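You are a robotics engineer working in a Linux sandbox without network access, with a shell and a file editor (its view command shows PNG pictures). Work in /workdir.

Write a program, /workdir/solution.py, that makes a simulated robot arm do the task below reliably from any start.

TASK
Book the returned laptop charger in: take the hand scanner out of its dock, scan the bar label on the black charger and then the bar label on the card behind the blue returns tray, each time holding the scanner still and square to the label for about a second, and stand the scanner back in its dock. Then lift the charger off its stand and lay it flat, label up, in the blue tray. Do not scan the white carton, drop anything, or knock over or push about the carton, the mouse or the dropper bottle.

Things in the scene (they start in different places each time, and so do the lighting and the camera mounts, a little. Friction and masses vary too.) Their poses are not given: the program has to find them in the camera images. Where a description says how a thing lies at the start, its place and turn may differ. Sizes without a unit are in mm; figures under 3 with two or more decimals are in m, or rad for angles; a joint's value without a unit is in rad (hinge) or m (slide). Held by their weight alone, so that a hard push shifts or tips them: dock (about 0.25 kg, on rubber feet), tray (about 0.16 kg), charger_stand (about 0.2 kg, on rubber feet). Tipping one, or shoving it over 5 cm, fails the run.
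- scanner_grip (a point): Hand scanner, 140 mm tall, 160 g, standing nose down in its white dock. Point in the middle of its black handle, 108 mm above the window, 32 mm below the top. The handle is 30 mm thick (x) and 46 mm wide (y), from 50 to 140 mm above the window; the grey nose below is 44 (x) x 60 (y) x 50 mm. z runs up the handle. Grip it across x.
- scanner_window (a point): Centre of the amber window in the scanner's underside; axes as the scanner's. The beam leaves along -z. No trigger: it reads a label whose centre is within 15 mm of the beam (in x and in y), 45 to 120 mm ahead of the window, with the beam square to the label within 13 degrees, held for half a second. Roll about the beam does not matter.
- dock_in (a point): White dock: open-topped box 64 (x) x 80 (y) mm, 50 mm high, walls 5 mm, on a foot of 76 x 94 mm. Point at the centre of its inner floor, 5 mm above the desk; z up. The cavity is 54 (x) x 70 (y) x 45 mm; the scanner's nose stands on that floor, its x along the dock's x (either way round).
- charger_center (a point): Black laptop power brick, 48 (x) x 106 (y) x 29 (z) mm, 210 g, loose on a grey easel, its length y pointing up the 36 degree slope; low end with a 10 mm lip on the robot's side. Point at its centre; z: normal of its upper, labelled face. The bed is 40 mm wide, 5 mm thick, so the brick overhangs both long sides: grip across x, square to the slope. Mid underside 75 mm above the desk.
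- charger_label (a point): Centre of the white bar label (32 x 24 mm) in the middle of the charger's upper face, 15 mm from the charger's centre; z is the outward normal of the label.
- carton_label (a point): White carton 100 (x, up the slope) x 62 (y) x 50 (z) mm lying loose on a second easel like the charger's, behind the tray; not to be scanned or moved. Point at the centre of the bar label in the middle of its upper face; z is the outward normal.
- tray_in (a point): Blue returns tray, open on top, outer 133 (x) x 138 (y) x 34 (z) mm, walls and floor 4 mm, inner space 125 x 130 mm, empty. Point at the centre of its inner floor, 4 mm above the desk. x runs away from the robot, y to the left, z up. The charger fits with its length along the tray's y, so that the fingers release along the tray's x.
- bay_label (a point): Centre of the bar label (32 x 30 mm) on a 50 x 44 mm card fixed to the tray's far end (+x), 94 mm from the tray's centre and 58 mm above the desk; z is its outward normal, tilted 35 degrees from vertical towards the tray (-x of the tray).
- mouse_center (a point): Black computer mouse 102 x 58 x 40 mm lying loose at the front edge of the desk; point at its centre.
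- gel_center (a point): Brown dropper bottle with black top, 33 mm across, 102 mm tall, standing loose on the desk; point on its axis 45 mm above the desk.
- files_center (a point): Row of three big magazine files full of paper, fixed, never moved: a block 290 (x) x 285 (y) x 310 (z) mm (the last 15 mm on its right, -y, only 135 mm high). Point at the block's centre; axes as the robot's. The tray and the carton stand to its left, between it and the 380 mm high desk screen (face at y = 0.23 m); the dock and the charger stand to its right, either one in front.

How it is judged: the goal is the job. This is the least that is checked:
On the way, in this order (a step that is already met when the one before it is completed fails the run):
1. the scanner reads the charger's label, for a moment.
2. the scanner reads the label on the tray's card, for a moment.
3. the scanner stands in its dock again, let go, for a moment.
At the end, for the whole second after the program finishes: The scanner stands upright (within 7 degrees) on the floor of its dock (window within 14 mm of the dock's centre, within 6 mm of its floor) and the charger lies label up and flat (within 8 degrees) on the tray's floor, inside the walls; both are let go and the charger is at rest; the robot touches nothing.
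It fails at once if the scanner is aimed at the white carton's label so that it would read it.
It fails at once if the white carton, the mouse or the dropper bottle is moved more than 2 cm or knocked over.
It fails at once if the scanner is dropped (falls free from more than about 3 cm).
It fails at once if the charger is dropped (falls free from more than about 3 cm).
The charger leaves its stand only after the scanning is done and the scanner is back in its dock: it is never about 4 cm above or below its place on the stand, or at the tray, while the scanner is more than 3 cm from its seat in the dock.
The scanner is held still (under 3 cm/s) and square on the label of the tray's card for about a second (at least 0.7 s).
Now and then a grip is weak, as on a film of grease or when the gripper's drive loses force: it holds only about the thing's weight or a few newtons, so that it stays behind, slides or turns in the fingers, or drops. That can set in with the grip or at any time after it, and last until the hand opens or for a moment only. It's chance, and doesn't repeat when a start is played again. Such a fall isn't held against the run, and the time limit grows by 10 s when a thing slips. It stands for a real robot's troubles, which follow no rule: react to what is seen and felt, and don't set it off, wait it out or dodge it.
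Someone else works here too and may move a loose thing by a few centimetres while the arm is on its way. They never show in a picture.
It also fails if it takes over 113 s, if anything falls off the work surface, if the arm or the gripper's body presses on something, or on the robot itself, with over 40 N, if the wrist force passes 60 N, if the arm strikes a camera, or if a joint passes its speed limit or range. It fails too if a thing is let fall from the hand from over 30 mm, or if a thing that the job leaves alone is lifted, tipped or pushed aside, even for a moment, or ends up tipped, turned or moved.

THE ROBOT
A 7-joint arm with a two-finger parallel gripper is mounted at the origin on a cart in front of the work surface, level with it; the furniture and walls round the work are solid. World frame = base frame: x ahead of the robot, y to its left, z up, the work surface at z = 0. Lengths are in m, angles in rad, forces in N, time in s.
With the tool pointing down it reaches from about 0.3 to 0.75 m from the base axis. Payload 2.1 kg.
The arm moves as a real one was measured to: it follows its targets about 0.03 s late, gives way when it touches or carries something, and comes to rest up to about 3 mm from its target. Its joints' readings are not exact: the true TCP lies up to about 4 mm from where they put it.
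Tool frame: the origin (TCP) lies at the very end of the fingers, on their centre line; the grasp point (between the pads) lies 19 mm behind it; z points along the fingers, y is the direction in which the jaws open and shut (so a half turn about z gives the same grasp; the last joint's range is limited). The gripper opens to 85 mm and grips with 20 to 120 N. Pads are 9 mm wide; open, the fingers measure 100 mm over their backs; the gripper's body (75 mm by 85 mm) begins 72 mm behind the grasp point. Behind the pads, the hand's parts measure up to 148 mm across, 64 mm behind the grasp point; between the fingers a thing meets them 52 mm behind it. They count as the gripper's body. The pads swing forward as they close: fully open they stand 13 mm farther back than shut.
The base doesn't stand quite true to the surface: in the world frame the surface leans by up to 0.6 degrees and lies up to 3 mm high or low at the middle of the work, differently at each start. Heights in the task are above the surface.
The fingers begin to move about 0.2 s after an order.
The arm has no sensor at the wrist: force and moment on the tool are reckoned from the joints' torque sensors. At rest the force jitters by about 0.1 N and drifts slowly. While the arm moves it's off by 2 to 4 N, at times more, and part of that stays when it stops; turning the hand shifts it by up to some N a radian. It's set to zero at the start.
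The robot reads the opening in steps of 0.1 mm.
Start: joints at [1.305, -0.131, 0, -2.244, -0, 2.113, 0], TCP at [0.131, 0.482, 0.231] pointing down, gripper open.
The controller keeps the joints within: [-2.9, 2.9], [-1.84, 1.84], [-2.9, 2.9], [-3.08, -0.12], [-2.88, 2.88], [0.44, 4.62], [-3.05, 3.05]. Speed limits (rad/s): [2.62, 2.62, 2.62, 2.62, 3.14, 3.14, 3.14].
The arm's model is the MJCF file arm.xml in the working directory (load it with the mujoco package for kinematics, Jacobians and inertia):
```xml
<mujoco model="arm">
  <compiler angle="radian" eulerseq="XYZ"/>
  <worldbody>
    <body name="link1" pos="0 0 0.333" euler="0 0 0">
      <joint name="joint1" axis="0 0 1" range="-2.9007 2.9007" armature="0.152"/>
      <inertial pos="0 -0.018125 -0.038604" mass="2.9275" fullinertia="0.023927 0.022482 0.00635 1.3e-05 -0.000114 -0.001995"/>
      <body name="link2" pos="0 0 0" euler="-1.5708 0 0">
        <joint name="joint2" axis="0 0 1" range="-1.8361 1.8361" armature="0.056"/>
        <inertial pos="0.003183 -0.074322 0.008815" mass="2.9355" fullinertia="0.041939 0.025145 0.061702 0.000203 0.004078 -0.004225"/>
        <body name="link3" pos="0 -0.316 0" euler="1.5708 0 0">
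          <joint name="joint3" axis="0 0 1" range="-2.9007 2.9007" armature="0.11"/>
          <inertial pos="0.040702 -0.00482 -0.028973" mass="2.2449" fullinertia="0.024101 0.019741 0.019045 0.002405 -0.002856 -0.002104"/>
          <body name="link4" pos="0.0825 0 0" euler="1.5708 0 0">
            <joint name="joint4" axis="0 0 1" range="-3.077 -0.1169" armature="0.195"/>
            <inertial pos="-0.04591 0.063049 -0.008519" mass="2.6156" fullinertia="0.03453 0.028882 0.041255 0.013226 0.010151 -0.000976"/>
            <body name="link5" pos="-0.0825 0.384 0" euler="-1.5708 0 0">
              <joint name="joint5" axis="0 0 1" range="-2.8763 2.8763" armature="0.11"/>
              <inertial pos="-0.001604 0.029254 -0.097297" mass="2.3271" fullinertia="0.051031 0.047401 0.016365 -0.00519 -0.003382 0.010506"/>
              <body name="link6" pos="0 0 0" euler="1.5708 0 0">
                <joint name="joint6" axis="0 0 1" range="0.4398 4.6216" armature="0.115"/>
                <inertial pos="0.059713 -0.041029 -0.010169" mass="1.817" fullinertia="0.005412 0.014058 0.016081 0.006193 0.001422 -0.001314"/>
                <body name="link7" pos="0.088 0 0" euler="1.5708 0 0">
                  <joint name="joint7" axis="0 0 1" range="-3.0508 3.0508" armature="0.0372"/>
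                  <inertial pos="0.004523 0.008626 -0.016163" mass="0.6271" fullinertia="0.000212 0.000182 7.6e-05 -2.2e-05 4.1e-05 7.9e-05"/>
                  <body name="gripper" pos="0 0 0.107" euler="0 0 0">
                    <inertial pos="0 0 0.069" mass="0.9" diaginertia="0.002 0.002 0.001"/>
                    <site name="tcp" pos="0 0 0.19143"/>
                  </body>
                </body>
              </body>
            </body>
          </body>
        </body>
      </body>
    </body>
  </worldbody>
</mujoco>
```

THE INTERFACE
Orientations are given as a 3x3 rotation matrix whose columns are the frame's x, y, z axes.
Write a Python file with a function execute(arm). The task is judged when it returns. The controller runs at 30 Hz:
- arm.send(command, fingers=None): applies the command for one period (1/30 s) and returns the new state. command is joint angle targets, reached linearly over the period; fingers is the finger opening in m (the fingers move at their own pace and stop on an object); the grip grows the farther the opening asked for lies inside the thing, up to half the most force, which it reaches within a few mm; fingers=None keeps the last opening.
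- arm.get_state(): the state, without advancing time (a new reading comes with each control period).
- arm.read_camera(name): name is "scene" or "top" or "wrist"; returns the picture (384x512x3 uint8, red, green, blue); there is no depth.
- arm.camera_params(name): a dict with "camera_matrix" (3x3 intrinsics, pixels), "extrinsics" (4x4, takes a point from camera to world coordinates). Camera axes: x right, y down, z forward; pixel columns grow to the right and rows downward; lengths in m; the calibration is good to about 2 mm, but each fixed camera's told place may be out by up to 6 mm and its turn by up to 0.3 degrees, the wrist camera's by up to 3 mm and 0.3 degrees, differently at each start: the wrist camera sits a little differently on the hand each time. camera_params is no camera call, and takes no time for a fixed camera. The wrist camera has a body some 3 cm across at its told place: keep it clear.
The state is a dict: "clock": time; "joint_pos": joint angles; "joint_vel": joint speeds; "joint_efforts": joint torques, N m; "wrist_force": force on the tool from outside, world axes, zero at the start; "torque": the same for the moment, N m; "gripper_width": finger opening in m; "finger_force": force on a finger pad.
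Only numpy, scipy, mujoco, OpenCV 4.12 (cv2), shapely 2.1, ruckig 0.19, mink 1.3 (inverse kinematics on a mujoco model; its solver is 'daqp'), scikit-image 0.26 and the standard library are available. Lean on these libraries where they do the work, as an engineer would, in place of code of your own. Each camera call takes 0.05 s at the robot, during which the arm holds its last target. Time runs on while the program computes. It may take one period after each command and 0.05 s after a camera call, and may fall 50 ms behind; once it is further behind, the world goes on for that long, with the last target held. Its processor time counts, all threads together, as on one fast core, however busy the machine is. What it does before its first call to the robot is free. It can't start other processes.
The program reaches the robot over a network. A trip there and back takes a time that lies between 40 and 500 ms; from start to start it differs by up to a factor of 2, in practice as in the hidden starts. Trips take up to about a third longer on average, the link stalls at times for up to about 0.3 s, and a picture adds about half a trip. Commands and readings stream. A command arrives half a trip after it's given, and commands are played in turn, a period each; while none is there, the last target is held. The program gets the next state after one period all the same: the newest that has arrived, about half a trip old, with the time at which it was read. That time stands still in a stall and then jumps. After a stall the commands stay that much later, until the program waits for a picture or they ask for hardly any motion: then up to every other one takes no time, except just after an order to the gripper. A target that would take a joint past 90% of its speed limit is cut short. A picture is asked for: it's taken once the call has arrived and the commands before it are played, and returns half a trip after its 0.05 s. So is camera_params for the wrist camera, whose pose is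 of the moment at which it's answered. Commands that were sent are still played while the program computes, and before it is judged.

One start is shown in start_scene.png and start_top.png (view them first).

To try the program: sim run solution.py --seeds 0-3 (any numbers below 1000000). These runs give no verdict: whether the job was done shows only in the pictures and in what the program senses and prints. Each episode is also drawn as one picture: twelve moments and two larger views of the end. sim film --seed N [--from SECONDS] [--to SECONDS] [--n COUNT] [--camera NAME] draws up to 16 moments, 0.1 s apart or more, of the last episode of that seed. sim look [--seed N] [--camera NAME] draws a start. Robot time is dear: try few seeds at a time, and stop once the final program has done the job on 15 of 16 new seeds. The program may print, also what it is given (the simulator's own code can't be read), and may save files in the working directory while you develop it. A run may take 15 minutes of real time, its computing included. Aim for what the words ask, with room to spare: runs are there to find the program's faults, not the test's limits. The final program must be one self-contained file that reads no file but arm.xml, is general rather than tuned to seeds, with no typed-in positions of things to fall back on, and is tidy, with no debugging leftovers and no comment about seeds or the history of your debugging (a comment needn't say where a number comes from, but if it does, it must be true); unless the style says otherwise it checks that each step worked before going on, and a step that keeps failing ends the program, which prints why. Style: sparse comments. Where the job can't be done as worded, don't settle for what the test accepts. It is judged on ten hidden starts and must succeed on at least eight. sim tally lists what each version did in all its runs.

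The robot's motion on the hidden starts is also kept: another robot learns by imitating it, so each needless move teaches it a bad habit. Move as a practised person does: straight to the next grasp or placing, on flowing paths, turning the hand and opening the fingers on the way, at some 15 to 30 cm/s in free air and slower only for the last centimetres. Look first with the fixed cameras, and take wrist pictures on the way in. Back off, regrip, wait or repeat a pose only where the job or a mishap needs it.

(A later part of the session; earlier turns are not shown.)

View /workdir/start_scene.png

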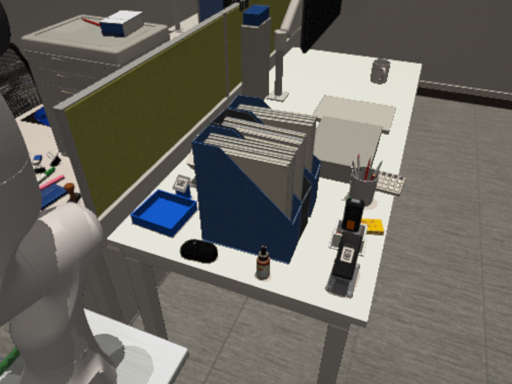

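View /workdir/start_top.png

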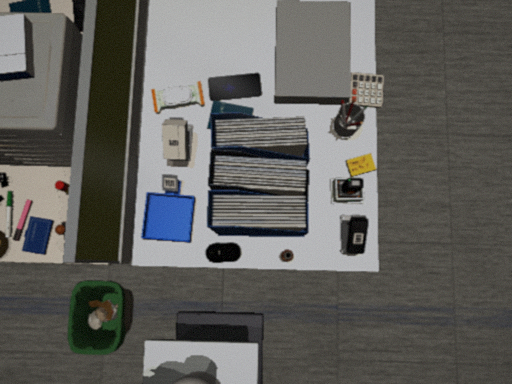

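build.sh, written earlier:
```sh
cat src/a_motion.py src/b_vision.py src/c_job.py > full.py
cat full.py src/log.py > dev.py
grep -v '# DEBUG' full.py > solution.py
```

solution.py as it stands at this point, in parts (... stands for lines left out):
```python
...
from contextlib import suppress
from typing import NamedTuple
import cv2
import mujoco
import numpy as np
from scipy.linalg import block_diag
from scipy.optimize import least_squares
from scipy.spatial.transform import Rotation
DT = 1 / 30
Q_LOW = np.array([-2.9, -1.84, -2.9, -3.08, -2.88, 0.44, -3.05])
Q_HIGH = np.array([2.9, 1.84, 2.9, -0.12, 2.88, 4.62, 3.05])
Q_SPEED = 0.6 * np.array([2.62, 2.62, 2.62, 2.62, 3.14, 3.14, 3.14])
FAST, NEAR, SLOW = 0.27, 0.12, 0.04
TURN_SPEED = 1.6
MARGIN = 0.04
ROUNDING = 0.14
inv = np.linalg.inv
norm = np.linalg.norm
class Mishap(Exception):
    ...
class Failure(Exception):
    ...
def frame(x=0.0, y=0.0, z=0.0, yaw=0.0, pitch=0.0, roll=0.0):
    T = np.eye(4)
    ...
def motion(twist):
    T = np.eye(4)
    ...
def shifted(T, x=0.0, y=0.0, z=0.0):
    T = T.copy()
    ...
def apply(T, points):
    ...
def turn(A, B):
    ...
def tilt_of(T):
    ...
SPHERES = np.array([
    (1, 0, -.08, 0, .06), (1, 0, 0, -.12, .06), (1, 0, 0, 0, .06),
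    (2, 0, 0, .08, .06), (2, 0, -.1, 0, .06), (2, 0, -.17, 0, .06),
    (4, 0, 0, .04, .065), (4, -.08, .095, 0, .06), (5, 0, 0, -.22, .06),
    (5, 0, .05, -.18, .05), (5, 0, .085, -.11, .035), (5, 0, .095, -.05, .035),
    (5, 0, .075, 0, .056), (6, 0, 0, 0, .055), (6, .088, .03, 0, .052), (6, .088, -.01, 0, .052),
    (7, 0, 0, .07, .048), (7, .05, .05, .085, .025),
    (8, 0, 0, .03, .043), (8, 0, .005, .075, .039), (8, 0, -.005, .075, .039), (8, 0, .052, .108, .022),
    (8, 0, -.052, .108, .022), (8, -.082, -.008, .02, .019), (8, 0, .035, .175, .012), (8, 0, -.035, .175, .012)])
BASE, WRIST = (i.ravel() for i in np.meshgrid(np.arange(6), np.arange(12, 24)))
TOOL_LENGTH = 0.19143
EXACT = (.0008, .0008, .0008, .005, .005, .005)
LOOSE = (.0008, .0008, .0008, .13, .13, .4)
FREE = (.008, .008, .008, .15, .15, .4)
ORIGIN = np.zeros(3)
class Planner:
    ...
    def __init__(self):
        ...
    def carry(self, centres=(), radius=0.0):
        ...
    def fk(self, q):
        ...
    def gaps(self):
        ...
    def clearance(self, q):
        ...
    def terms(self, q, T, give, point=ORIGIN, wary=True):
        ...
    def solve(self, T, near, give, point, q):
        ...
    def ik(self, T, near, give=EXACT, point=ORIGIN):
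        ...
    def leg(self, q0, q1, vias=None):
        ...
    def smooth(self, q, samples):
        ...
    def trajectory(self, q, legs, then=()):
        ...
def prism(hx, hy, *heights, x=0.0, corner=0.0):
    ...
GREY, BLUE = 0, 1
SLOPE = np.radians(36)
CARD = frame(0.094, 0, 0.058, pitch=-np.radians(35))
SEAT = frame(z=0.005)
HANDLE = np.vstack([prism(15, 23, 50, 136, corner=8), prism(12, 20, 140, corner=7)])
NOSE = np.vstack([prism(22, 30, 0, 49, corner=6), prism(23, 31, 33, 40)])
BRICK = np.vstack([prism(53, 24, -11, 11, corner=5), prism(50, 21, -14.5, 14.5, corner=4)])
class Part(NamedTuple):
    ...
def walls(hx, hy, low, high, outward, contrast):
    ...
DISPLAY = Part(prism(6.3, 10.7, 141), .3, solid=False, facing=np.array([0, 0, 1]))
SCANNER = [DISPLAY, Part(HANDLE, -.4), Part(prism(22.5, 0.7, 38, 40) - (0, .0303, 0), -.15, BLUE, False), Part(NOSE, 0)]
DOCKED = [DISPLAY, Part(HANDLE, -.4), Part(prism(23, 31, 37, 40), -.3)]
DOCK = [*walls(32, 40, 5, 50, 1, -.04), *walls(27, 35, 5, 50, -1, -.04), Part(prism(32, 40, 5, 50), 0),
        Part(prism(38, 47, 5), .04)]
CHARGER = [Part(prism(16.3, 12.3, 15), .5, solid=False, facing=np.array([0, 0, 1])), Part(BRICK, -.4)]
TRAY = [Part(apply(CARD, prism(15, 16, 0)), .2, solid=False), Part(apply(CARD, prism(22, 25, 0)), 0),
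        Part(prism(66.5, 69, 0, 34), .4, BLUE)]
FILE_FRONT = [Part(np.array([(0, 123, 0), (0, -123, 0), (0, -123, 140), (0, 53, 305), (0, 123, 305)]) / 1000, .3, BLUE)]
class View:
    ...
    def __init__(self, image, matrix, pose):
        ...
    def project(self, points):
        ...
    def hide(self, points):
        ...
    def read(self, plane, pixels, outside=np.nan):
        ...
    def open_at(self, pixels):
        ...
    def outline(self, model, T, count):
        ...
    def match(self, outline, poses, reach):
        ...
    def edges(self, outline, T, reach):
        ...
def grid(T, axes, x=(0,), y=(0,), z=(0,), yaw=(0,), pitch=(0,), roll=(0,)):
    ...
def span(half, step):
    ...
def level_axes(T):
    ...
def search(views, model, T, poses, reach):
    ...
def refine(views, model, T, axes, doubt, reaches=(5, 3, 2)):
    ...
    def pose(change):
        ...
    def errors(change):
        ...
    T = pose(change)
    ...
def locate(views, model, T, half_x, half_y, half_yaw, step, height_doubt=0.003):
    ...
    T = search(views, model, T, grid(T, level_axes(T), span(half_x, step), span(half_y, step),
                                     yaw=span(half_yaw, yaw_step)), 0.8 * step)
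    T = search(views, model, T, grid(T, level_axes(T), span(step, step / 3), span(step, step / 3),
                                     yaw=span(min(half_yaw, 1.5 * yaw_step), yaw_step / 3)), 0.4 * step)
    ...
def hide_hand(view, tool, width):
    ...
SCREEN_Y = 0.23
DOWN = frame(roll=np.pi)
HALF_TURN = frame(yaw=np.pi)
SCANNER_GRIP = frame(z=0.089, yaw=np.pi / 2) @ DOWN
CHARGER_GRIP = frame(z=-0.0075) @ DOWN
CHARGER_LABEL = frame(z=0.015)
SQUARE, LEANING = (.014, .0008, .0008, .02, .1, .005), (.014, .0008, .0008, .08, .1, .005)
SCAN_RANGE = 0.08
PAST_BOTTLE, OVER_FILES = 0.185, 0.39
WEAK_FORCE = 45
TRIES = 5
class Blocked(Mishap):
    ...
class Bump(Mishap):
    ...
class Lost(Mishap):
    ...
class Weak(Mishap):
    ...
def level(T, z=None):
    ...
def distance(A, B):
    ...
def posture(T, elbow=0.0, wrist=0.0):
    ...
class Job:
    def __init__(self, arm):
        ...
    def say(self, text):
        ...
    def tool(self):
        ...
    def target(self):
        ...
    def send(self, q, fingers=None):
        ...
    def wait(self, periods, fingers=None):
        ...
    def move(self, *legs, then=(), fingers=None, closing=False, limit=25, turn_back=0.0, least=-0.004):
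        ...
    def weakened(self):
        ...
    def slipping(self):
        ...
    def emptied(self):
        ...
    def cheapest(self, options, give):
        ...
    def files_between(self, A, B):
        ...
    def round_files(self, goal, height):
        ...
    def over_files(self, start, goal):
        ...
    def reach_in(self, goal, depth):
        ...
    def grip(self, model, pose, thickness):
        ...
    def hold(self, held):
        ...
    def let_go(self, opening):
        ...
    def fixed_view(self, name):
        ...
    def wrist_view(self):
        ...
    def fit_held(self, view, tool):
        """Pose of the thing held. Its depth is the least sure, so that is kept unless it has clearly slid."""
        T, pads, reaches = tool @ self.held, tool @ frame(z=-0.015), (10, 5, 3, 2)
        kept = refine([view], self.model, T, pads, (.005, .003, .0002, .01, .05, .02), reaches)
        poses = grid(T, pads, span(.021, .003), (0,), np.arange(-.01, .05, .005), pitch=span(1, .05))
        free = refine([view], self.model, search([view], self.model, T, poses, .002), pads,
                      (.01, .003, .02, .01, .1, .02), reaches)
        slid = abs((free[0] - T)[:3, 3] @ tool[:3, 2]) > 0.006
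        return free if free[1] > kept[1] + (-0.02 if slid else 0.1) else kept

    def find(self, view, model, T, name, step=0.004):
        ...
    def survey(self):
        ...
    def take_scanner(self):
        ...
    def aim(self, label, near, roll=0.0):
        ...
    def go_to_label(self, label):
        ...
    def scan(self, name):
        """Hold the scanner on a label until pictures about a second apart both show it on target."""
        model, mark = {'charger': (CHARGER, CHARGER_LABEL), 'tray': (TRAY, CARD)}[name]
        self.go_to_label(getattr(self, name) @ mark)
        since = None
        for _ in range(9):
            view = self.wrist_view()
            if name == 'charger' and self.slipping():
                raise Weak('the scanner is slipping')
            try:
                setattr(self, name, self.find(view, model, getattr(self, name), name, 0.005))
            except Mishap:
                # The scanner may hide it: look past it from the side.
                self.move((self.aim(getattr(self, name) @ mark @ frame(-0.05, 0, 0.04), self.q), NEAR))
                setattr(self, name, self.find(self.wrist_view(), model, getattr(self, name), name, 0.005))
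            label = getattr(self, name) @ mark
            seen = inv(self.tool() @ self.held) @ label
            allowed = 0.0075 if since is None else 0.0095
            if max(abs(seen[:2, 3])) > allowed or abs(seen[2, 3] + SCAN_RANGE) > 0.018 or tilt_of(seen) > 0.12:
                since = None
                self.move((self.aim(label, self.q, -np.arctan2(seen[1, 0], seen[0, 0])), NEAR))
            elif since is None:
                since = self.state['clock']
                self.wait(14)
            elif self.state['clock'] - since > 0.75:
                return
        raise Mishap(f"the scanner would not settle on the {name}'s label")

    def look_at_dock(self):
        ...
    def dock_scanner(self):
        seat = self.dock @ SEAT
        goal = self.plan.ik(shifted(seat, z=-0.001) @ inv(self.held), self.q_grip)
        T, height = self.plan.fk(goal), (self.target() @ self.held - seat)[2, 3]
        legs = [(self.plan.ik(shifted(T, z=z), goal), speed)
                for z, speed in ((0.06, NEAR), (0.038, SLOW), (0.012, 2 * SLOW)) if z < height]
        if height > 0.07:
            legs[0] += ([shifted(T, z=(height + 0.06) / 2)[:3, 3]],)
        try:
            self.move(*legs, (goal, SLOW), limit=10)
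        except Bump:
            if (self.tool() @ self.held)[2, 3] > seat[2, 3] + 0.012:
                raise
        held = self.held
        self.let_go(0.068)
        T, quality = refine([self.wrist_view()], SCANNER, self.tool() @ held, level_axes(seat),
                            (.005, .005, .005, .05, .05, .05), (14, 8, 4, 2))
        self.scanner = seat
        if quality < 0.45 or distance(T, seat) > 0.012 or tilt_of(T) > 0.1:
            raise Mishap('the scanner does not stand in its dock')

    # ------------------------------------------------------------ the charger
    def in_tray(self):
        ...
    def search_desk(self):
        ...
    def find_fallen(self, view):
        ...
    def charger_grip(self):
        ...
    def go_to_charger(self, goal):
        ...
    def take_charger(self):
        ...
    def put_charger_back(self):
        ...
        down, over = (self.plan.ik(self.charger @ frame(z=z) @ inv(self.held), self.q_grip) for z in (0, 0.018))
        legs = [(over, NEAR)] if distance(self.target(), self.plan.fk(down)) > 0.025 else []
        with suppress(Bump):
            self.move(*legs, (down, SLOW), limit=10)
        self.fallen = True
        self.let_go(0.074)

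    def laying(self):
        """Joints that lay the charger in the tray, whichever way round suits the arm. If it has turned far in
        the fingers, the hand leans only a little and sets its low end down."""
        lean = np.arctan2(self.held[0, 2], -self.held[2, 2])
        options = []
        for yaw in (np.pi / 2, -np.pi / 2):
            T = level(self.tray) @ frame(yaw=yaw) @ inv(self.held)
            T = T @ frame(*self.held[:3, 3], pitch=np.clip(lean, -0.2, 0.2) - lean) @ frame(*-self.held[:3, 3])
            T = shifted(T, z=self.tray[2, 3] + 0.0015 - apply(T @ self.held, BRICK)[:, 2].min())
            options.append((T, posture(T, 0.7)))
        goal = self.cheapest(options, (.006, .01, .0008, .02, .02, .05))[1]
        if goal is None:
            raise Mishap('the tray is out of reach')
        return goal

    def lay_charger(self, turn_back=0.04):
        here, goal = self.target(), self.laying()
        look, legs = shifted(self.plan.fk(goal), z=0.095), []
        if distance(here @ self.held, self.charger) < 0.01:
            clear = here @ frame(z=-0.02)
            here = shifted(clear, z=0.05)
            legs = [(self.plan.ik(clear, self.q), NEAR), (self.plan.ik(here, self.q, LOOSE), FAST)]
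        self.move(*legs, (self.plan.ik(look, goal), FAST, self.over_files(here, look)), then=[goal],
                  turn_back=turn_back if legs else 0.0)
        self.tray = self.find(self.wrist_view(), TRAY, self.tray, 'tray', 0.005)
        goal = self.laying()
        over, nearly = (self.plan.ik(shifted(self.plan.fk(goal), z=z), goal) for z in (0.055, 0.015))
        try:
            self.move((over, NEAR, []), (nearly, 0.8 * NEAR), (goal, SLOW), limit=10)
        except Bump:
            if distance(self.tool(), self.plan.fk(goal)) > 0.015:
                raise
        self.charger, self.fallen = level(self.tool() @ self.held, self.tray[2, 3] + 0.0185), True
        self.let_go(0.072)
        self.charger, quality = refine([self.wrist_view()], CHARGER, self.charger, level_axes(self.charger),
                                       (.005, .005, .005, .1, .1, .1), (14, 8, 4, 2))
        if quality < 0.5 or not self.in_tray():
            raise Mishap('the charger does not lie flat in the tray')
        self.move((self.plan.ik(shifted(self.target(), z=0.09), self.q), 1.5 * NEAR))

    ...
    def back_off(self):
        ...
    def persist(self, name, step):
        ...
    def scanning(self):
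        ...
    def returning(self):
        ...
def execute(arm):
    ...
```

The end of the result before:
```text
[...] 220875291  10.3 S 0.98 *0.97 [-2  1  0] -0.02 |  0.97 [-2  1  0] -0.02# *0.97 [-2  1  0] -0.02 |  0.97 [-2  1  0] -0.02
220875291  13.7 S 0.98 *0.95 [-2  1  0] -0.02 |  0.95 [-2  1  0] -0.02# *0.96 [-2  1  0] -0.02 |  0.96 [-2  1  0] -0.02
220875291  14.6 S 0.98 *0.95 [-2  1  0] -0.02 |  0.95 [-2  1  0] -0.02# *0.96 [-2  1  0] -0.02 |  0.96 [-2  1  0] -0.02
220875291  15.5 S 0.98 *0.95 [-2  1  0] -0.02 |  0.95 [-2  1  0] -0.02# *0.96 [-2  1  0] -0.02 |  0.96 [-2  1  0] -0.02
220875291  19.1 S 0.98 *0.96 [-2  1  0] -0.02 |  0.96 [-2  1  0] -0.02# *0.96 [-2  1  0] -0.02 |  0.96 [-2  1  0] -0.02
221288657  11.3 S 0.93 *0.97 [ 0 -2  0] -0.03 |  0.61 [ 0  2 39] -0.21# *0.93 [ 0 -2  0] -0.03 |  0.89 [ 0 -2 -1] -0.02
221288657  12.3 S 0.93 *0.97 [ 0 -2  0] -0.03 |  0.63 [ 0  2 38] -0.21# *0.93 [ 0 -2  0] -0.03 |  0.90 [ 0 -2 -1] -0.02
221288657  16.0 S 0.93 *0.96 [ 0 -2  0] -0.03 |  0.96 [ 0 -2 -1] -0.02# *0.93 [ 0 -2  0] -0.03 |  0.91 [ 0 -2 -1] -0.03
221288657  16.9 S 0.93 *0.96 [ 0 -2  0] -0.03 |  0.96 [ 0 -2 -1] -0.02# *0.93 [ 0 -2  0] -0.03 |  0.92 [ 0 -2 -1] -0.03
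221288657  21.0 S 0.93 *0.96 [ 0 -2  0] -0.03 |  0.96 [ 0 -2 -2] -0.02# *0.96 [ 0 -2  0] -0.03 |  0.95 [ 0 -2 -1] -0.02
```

```bash
cd /workdir && python - <<'E'
p='src/c_job.py'; s=open(p).read()
def rep(a,b):
    global s
    assert s.count(a)==1,a
    s=s.replace(a,b)
rep("""        poses = grid(T, pads, span(.021, .003), (0,), np.arange""","""        across = (kept[0] - T)[:3, 3] @ tool[:3, 1]
        poses = grid(T, pads, span(.021, .003), (across,), np.arange""")
rep("""            elif self.state['clock'] - since > 0.75:
                return
""","""            elif self.state['clock'] - since > 0.75:
                self.say(f"held the scanner on the {name}'s label for {self.state['clock'] - since:.1f} s, "
                         f"{max(abs(seen[:2, 3])) * 1000:.0f} mm and {np.degrees(tilt_of(seen)):.0f} degrees off")
                return
""")
rep("""            raise Mishap('the scanner does not stand in its dock')
""","""            raise Mishap('the scanner does not stand in its dock')
        self.say(f'docked the scanner, {distance(T, seat) * 1000:.0f} mm and {np.degrees(tilt_of(T)):.0f} degrees off')
""")
rep("""        self.charger, self.fallen = level(self.tool() @ self.held, self.tray[2, 3] + 0.0185), True
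""","""        released = self.tool() @ self.held
        self.charger, self.fallen = level(released, self.tray[2, 3] + 0.0185), True
""")
rep("""            raise Mishap('the charger does not lie flat in the tray')
""","""            raise Mishap('the charger does not lie flat in the tray')
        self.say(f'laid the charger in the tray, {distance(self.charger, released) * 1000:.0f} mm from where it was let go')
""".replace(" from where it was let go"," from where it was held").replace("laid the charger in the tray,","laid the charger,"))
open(p,'w').write(s)
E
sh build.sh; awk 'length>120{print FNR": "length}' solution.py
OMP_NUM_THREADS=1 python ih2.py C | awk '$2>27'; OMP_NUM_THREADS=1 python ih2.py S > s2.txt; grep -c . s2.txt; grep '| \*' s2.txt; grep -E '\|  0\.[0-7]' s2.txt
```

```text
219654094  35.9 C 1.00 *0.94 [1 0 0]  0.00 |  0.85 [2 0 3] -0.03
219655328  33.2 C 0.88 *0.86 [0 0 0]  0.03 |  0.79 [1 0 5] -0.03
219655402  34.5 C 0.97 *0.86 [0 0 0] -0.00 |  0.81 [0 0 2] -0.03
219774962  30.0 C 0.99 *0.95 [1 2 0] -0.02 |  0.95 [1 2 1] -0.03
219778571  31.6 C 0.89  0.75 [2 0 0] -0.03 | *0.90 [ 2  0 -4]  0.03
219780915  34.3 C 0.95 *0.99 [ 2 -1  0] -0.01 |  0.98 [2 0 1] -0.03
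219782107  34.3 C 1.00 *0.93 [2 0 0] -0.02 |  0.93 [2 0 0] -0.02
219811197  31.5 C 1.00 *0.80 [0 1 0]  0.02 |  0.81 [-1  1 -1]  0.02
219815686  32.4 C 0.92 *0.92 [1 1 0] -0.02 |  0.87 [1 1 2] -0.03
220088957  32.4 C 0.93 *0.93 [1 2 0] -0.03 |  0.94 [ 1  2 -1] -0.02
220090195  32.1 C 1.00 *0.95 [1 0 0]  0.02 |  0.97 [2 1 2]  0.03
220091135  31.6 C 0.91  0.79 [2 0 0] -0.03 | *0.94 [ 1  0 -5]  0.03
220109102  35.8 C 0.97 *0.88 [ 1 -1  0] -0.02 |  0.90 [ 2 -1  1] -0.03
220131091  32.6 C 0.94 *0.94 [2 0 0] -0.03 |  0.93 [2 0 0] -0.03
220131134  31.9 C 0.93  0.88 [-1 -1  0]  0.05 | *0.98 [1 0 8] -0.02
220136752  32.8 C 0.99 *0.98 [-1  3  0]  0.02 |  0.99 [-2  3 -1]  0.01
220150190  32.9 C 1.00 *0.98 [1 1 0] -0.01 |  0.95 [ 0  1 -3]  0.00
220288803  37.1 C 0.98 *0.94 [ 1 -1  0] -0.02 |  0.96 [ 2 -1  1] -0.03
220343204  41.8 C 0.99  0.75 [1 2 0] -0.03 | *0.94 [ 0  2 -4]  0.01
220448424  46.1 C 1.00 *0.95 [-2  0  0] -0.01 |  0.95 [-2  0  0] -0.01
220630875  40.6 C 1.00 *0.93 [-1 -1  0] -0.04 |  0.97 [-1 -1 -1] -0.04
220679715  34.5 C 1.00  0.26 [1 1 0] -0.00 | *0.91 [-5  1 21] -0.74
220785794  30.4 C 1.00 *0.88 [1 1 0] -0.01 |  0.88 [2 1 1] -0.01
220785794  39.5 C 1.00  0.66 [-2  0  0] -0.09 | *0.94 [-1  0  5]  0.01
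220831939  37.1 C 1.00 *0.97 [1 2 0]  0.01 |  0.98 [1 2 0]  0.01
220875291  27.8 C 1.00  0.40 [1 0 2]  0.11 | *1.00 [-3  0 13]  0.03
220875291  29.1 C 1.00  0.31 [ 1 -1  1]  0.05 | *1.00 [-14   1  12]  0.06
220875291  35.3 C 1.00 *0.98 [1 1 0]  0.01 |  0.97 [ 0  1 -1]  0.01
221288657  33.5 C 1.00 *0.97 [ 2 -2  0]  0.00 |  0.97 [ 2 -2  2] -0.01
173
220343204  15.2 S 0.97  0.54 [-10   2   0] -0.06 | *0.96 [-21   2   1] -0.16
220343204  21.1 S 0.97  0.40 [-6  1  0] -0.05 | *0.93 [-21   3   1] -0.16
220390473  31.7 S 0.21  0.06 [-2  3  0] -0.01 | *0.31 [-118    5  -21] -1.02
219815686  11.0 S 0.97 *0.90 [0 1 0] -0.02 |  0.69 [6 1 8]  0.08
219815686  12.0 S 0.97 *0.90 [0 1 0] -0.02 |  0.69 [5 1 8]  0.07
```

```bash
cd /workdir && md5sum solution.py && sim run solution.py --seeds 109-113
```

```text
57f4393e74645e2d08077ccd1a0d8368  solution.py
seed 109: ran (38.3 s, 0.97 s of it while the program computed)
  peaks (forces smoothed over 0.04 s; joint_speed as a share of its limit): {'wrist_N': 5.73, 'joint_speed': 0.47}
  printed:
     12.3 s: held the scanner on the charger's label for 1.0 s, 5 mm and 4 degrees off
     16.9 s: held the scanner on the tray's label for 0.9 s, 5 mm and 1 degrees off
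     23.9 s: docked the scanner, 2 mm and 1 degrees off
     36.0 s: laid the charger, 3 mm from where it was held
     36.7 s: done
seed 110: ran (37.77 s, 0.97 s of it while the program computed)
  peaks (forces smoothed over 0.04 s; joint_speed as a share of its limit): {'wrist_N': 5.38, 'joint_speed': 0.6}
  printed:
     12.2 s: held the scanner on the charger's label for 0.9 s, 4 mm and 2 degrees off
     16.6 s: held the scanner on the tray's label for 0.9 s, 7 mm and 3 degrees off
     23.6 s: docked the scanner, 2 mm and 1 degrees off
     35.4 s: laid the charger, 2 mm from where it was held
     36.2 s: done
seed 111: ran (38.04 s, 1.04 s of it while the program computed)
  peaks (forces smoothed over 0.04 s; joint_speed as a share of its limit): {'wrist_N': 8.36, 'joint_speed': 0.58}
  printed:
     12.0 s: held the scanner on the charger's label for 1.0 s, 7 mm and 3 degrees off
     16.2 s: held the scanner on the tray's label for 0.9 s, 4 mm and 1 degrees off
     23.3 s: docked the scanner, 1 mm and 1 degrees off
     35.8 s: laid the charger, 2 mm from where it was held
     36.5 s: done
seed 112: ran (41.16 s, 1.67 s of it while the program computed)
  peaks (forces smoothed over 0.04 s; joint_speed as a share of its limit): {'wrist_N': 11.39, 'joint_speed': 0.54}
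  printed:
     11.6 s: held the scanner on the charger's label for 0.8 s, 4 mm and 2 degrees off
     16.0 s: held the scanner on the tray's label for 0.8 s, 3 mm and 1 degrees off
     22.9 s: docked the scanner, 1 mm and 1 degrees off
     29.0 s: returning the charger: the grip went weak
     38.9 s: laid the charger, 7 mm from where it was held
     39.6 s: done
seed 113: ran (41.72 s, 1.24 s of it while the program computed)
  peaks (forces smoothed over 0.04 s; joint_speed as a share of its limit): {'wrist_N': 6.57, 'joint_speed': 0.6}
  printed:
     11.5 s: held the scanner on the charger's label for 0.9 s, 2 mm and 3 degrees off
     16.7 s: held the scanner on the tray's label for 0.8 s, 2 mm and 1 degrees off
     23.3 s: docked the scanner, 2 mm and 1 degrees off
     34.9 s: returning the charger: the hand met something
     39.4 s: laid the charger, 9 mm from where it was held
     40.2 s: done
seed 109 drawn, picture: /workdir/pics/film_53_109.png
seed 110 drawn, picture: /workdir/pics/film_53_110.png
seed 111 drawn, picture: /workdir/pics/film_53_111.png
seed 112 drawn, picture: /workdir/pics/film_53_112.png
seed 113 drawn, picture: /workdir/pics/film_53_113.png
5 run
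```

```bash
cd /workdir && sim film --seed 113 --from 32.5 --to 40 --n 16 --camera wrist; sim film --seed 112 --from 36.5 --to 39.5 --n 16 --camera wrist
```

View /workdir/pics/film_53_113.png

```text
picture: /workdir/pics/part_5_113.png
picture: /workdir/pics/part_6_112.png
```

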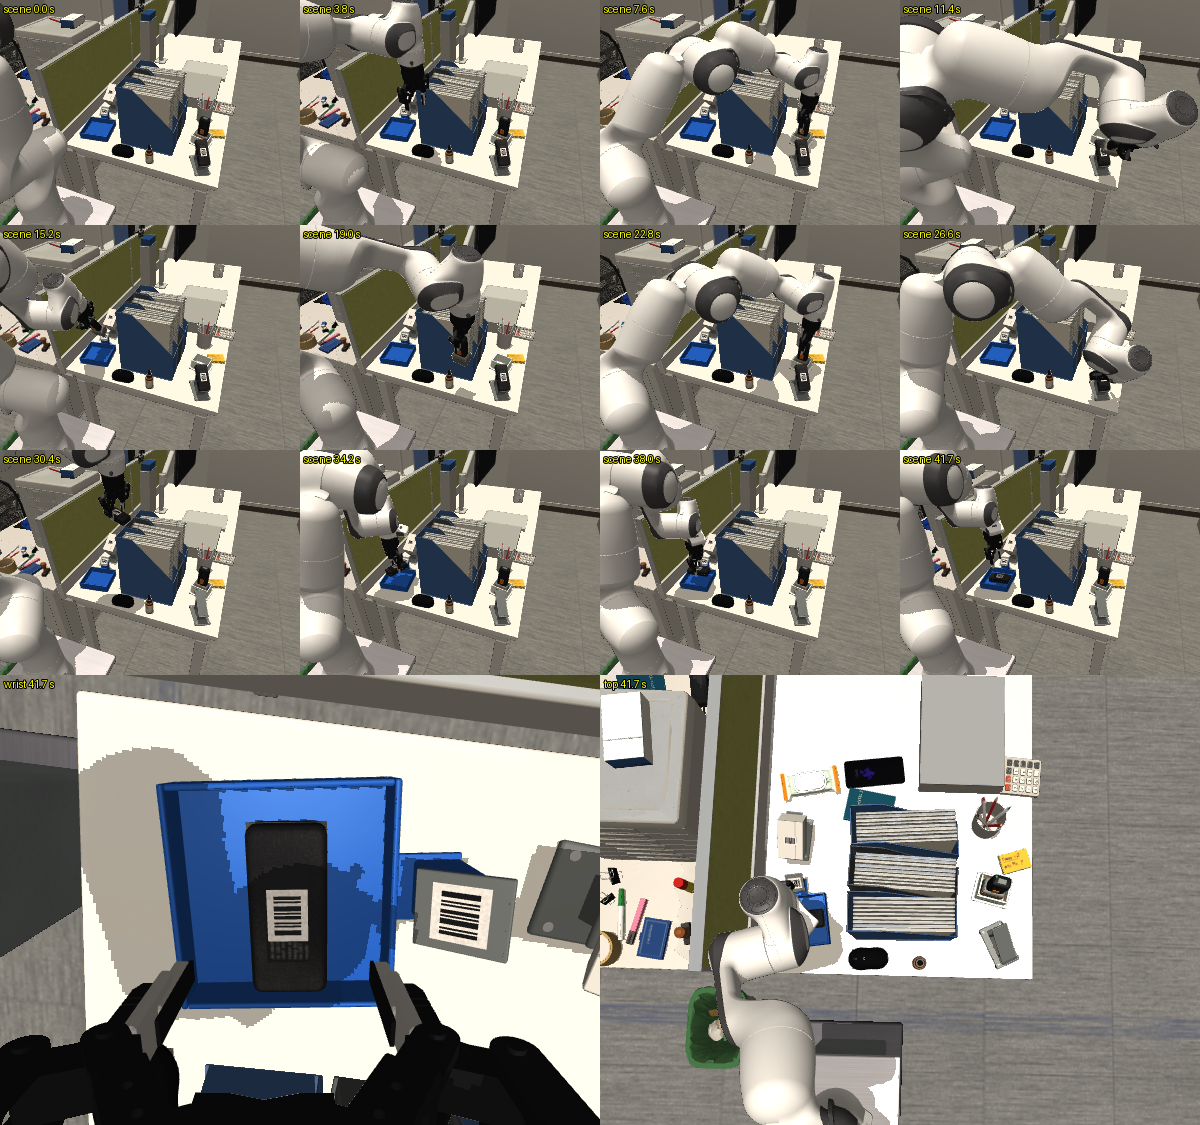

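View /workdir/pics/part_5_113.png

View /workdir/pics/part_6_112.png

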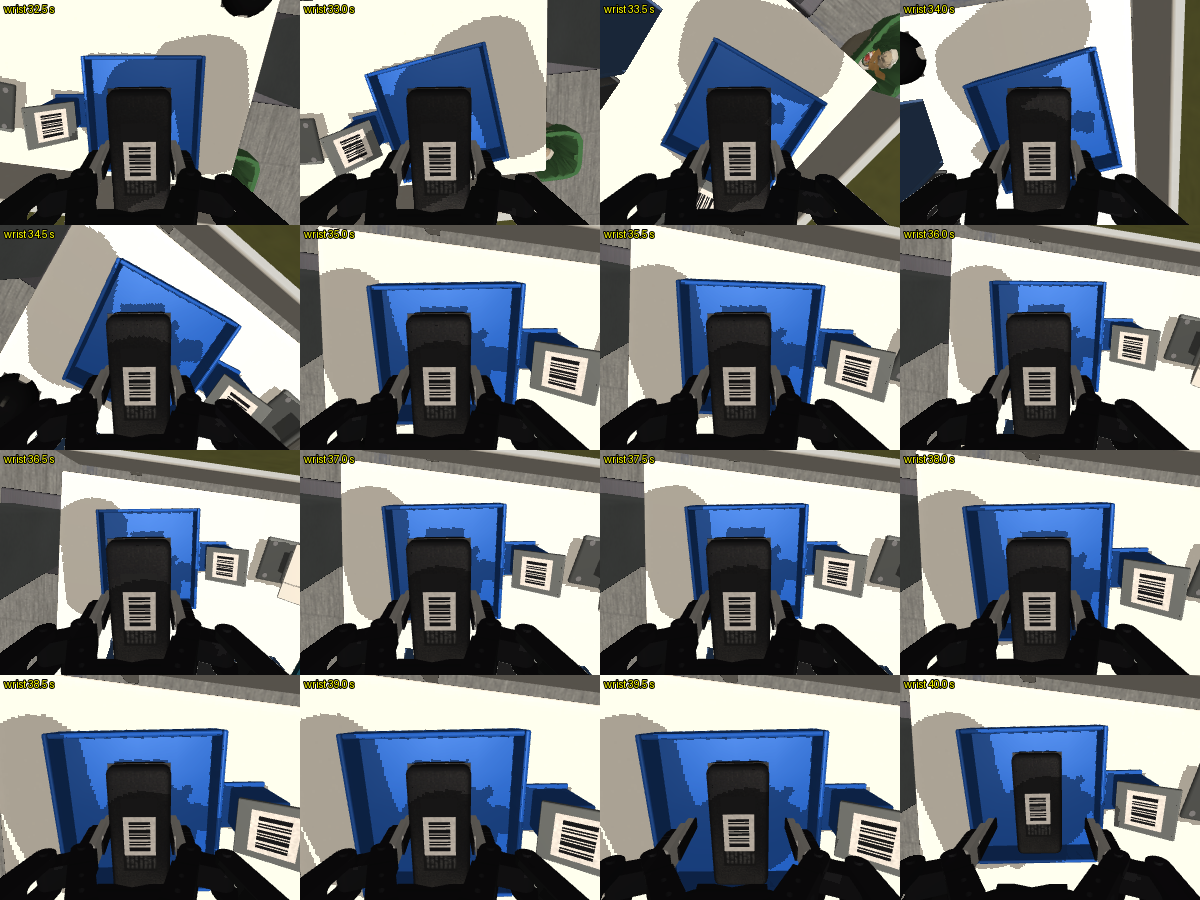

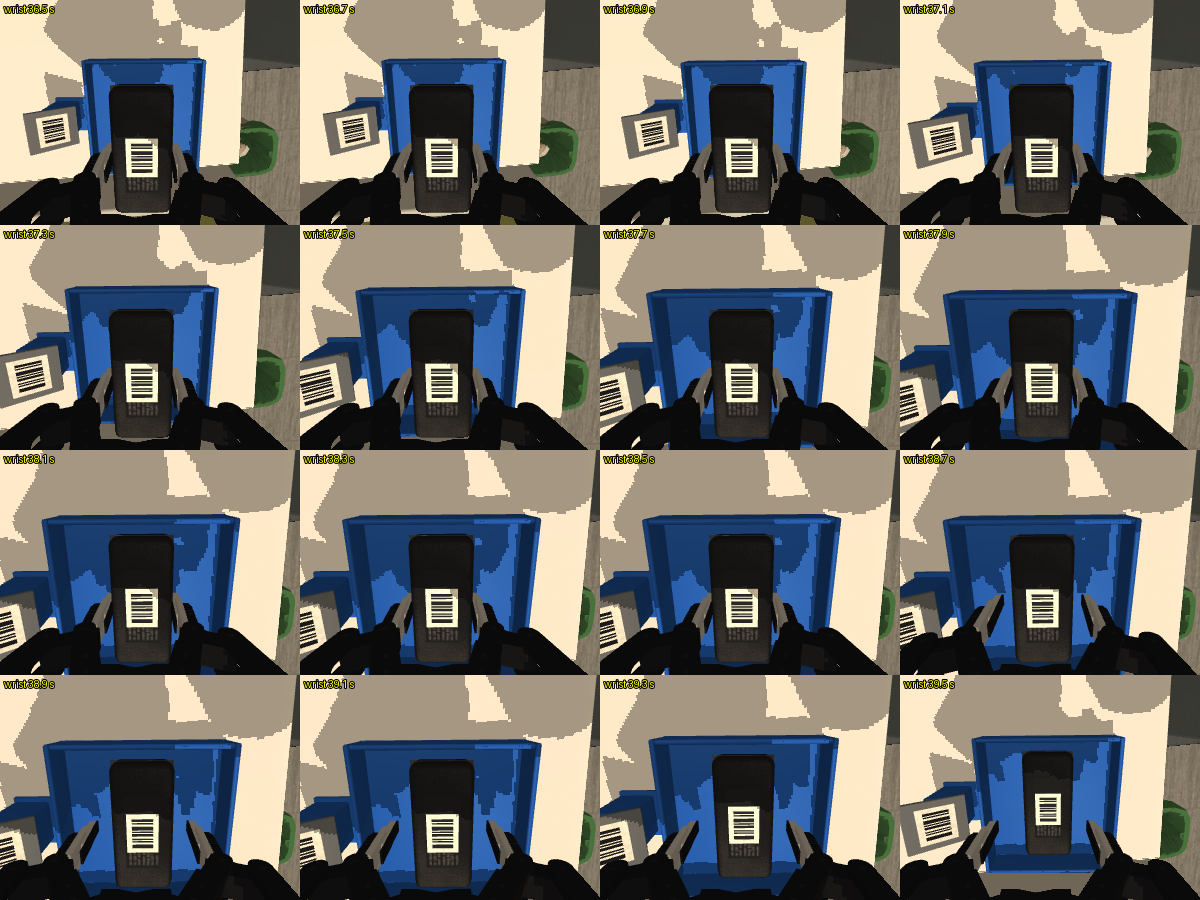

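```bash
cd /workdir && python - <<'E'
p='src/c_job.py'; s=open(p).read()
def rep(a,b):
    global s
    assert s.count(a)==1,a
    s=s.replace(a,b)
rep('''    def laying(self):
        """Joints that lay the charger in the tray, whichever way round suits the arm. If it has turned far in
        the fingers, the hand leans only a little and sets its low end down."""''','''    def laying(self, planned=None):
        """Joints that lay the charger in the tray, the way round that is `planned` or else suits the arm. If it has
        turned far in the fingers, the hand leans only a little and sets its low end down."""''')
rep("""            options.append((T, posture(T, 0.7)))
        goal = self.cheapest(options, (.006, .01, .0008, .02, .02, .05))[1]
""","""            if planned is None:
                options.append((T, posture(T, 0.7)))
            elif T[:3, 0] @ self.plan.fk(planned)[:3, 0] > 0:
                options.append((T, planned))
        goal = self.cheapest(options, (.006, .01, .0008, .02, .02, .05))[1]
        if goal is not None: self.say(f'laying {goal.round(2)} {self.plan.clearance(goal):.3f} {[(round(self.cheapest([o], (.006, .01, .0008, .02, .02, .05))[0], 2)) for o in options]}')  # DEBUG
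""")
rep("""        goal = self.laying()
        over,""","""        goal = self.laying(goal)
        over,""")
open(p,'w').write(s)
E
sh build.sh; awk 'length>120{print FNR": "length}' solution.py; cat dry.py; sim run dev.py --seeds 113
```

```text
import sys,time
exec(open('full.py').read())
np.set_printoptions(precision=3,suppress=True,linewidth=200)
class Arm:
    def __init__(s): s.q=np.array([1.305,-.131,0,-2.244,0,2.113,0]);s.t=0;s.w=.085;s.log=[]
    def get_state(s): return dict(clock=s.t,joint_pos=s.q,wrist_force=np.zeros(3),gripper_width=s.w,finger_force=60)
    def send(s,q,f=None):
        s.q=q;s.t+=DT;j=s.job
        if f is not None:s.w=f or s.thick
        T=j.plan.fk(q);g=j.plan.gaps()[0];n=len(j.plan.spheres);k=g.argmin()
        low=1
        if j.held is not None: pts=apply(T@j.held,np.vstack([p.corners for p in j.model]))
        else: pts=apply(T,prism(5,1000*s.w/2+8,0,-30))
        # clearance of carried thing / fingers to the charger and scanner
        other=1
        if s.phase in('take_s','scan_c','scan_t','dock'):
            l=apply(inv(j.charger),pts);other=norm(np.maximum(np.abs(l)-[.053,.024,.0145],0),axis=1).min()
        elif s.phase=='lay' or (s.phase=='take_c' and norm(T[:2,3]-j.scanner[:2,3])>.012):
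            d=j.plan.data;sp=j.plan.spheres[16:24];B=sp[:,0].astype(int);PP=d.xpos[B]+np.einsum('nij,nj->ni',d.xmat[B].reshape(-1,3,3),sp[:,1:4]);o2=(norm(np.maximum(np.abs(apply(inv(j.scanner),PP)-[0,0,.07])-[.015,.023,.07],0),axis=1)-sp[:,4]).min()
            l=apply(inv(j.scanner)@frame(),pts)-[0,0,.07];other=norm(np.maximum(np.abs(l)-[.015,.023,.07],0),axis=1).min();other=min(other,o2)
        s.log.append((s.phase,q,T[:3,3],g.min(),(list(j.plan.boxes)[k//n],k%n) if k<n*len(j.plan.boxes) else 'self',other));return s.get_state()
    def camera_params(s,n): return dict(camera_matrix=np.eye(3),extrinsics=np.eye(4))
def trial(seed,lay=None):
    r=np.random.default_rng(seed);U=r.uniform;a=Arm();j=a.job=Job(a);j.say=lambda t:0
    x,y=.582+U(-.008,.008),-.158+U(-.008,.008)
    j.plan.boxes = {'files': [(x - .145, y - .1275, -1), (x + .145, y + .1425, .31)],'low files': [(x - .145, y - .1425, -1), (x + .145, y, .135)],'screen': [(x - .24, SCREEN_Y, -1), (x + 1, SCREEN_Y + .1, .38)]}
    if r.random()<.5: cx=U(.41,.46);dx=U(cx+.125,.6)
    else: dx=U(.41,.48);cx=U(dx+.11,.615)
    j.scanner=frame(dx,U(-.44,-.375),.005,U(-.42,.42));j.dock=j.scanner@inv(SEAT)
    j.charger=frame(cx,U(-.46,-.365),.0867,U(-.42,.42),-SLOPE);j.tray=frame(U(.42,.56),U(.07,.145),0,U(-.15,.15))
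    j.wrist_view=lambda:(setattr(a,'t',a.t+.4),setattr(j,'state',a.get_state()),type('V',(),dict(hide=lambda *k:0))())[2];j.find=lambda v,m,T,*k:T;j.find_dock=lambda v:j.dock
    globals()['locate']=lambda v,m,T,*k:(T,1);globals()['refine']=lambda v,m,T,*k:(T,1)
    C0=j.charger;err='';t0=time.time()
    try:
        for a.phase,a.thick,f in[('take_s',.029,j.take_scanner),('scan_c',0,lambda:j.scan('charger')),('scan_t',0,lambda:j.scan('tray')),('dock',0,lambda:(j.look_at_dock(),j.dock_scanner())),('take_c',.047,j.take_charger),('lay',0,j.lay_charger)]: f()
    except Mishap as e: err='%s: %s'%(a.phase,e)
    Q=np.array([l[1] for l in a.log]);w=min(a.log,key=lambda l:l[3]);o=min(a.log,key=lambda l:l[5]);acc=np.abs(np.diff(Q,2,axis=0)).max(1)*900
    yaw=lambda T:np.degrees(np.arctan2(T[1,0],T[0,0]))
    print(seed,'t%.0f'%a.t,'D',j.dock[:2,3],'%.0f'%yaw(j.dock),'C',C0[:2,3],'%.0f'%yaw(C0),'T',j.tray[:2,3],'gap %.3f'%w[3],w[0],w[4],'other %.3f'%o[5],o[0],'acc %.1f'%acc.max(),a.log[acc.argmax()][0],'travel %.1f'%np.abs(np.diff(Q,axis=0)).sum(),'cpu %.1f'%(time.time()-t0),err)
    return a
if __name__=='__main__':
    for s in range(int(sys.argv[1]),int(sys.argv[2])):trial(s)
seed 113: ran (36.33 s, 1.05 s of it while the program computed)
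  peaks (forces smoothed over 0.04 s; joint_speed as a share of its limit): {'wrist_N': 6.47, 'joint_speed': 0.6}
  printed:
      0.7 s: files 0.75 [ 0.4564 -0.1523  0.0008]
      0.7 s: tray 0.92 [ 4.976e-01  1.113e-01 -2.000e-04] [ 0.    -0.     0.134]
      0.7 s: scanner 0.96 [ 0.5922 -0.3883  0.005 ] [ 0.     0.    -0.233]
      0.7 s: charger 0.99 [ 0.4411 -0.4103  0.0867] [ 0.138 -0.618  0.423]
      6.0 s: scanner 0.96 [ 0.5871 -0.3947  0.0038] [-0.0052 -0.0064 -0.0012] [ 0.     0.001 -0.002]
     10.7 s: in hand 0.93 [-0.0002  0.0002 -0.0001] [-0.    -0.019 -0.006]
     10.7 s: charger 0.97 [ 0.4389 -0.4157  0.0838] [ 0.0029  0.001  -0.0029] [0.    0.    0.036]
     10.7 s: label at [ 0.0015  0.0018 -0.083 ] 2.6
     11.5 s: in hand 0.93 [-0.0002  0.0002 -0.0001] [-0.    -0.019 -0.008]
     11.5 s: charger 0.97 [ 0.4385 -0.4156  0.0834] [-0.0003  0.0001 -0.0004] [ 0.    -0.    -0.007]
     11.5 s: label at [ 0.0019  0.0024 -0.0836] 2.5
     11.5 s: held the scanner on the charger's label for 0.9 s, 2 mm and 3 degrees off
     15.0 s: in hand 0.93 [-0.0003  0.0001 -0.0001] [ 0.001 -0.019 -0.011]
     15.0 s: tray 0.95 [0.4913 0.1052 0.0017] [-0.0038 -0.0029  0.0019] [0.    0.    0.009]
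     15.0 s: label at [-0.0013 -0.001  -0.0759] 0.7
     15.9 s: in hand 0.94 [-0.0002  0.0001 -0.0002] [ 0.001 -0.019 -0.011]
     15.9 s: tray 0.95 [0.4914 0.1048 0.0013] [ 0.0001 -0.0004 -0.0004] [ 0. -0.  0.]
     15.9 s: label at [-0.0013 -0.0013 -0.0762] 0.7
     15.9 s: held the scanner on the tray's label for 0.9 s, 1 mm and 1 degrees off
     19.8 s: in hand 0.93 [-0.0003  0.     -0.0002] [ 0.002 -0.019 -0.012]
     19.8 s: dock 0.95 [0.0005 0.0014 0.0001] [ 0.     0.    -0.003]
     22.6 s: docked 0.96 [0.001  0.0002 0.0031] 0.3
     22.6 s: docked the scanner, 3 mm and 0 degrees off
     24.7 s: charger 0.94 [ 0.4368 -0.4154  0.0865] [-0.0017  0.0002  0.0031] [ 0.    -0.    -0.021]
     26.7 s: laying [-0.31  0.33  0.49 -2.37 -0.34  2.64 -1.25] 0.018 [np.float64(1.79), np.float64(2.15)]
     31.6 s: in hand 0.91 [0.0011 0.0004 0.    ] [ 0.005 -0.02  -0.009]
     31.6 s: tray 0.93 [0.4918 0.1047 0.0043] [ 0.0004 -0.0001  0.003 ] [ 0. -0.  0.]
     31.6 s: laying [-0.31  0.31  0.49 -2.38 -0.29  2.65 -1.29] 0.015 [np.float64(2.35)]
     34.1 s: laid 0.99
     34.1 s: in tray [-0.0007  0.0046  0.0147] 2.7
     34.1 s: laid the charger, 4 mm from where it was held
     34.9 s: done
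    log data/run_221589232.pkl
seed 113 drawn, picture: /workdir/pics/film_54_113.png
1 run
```

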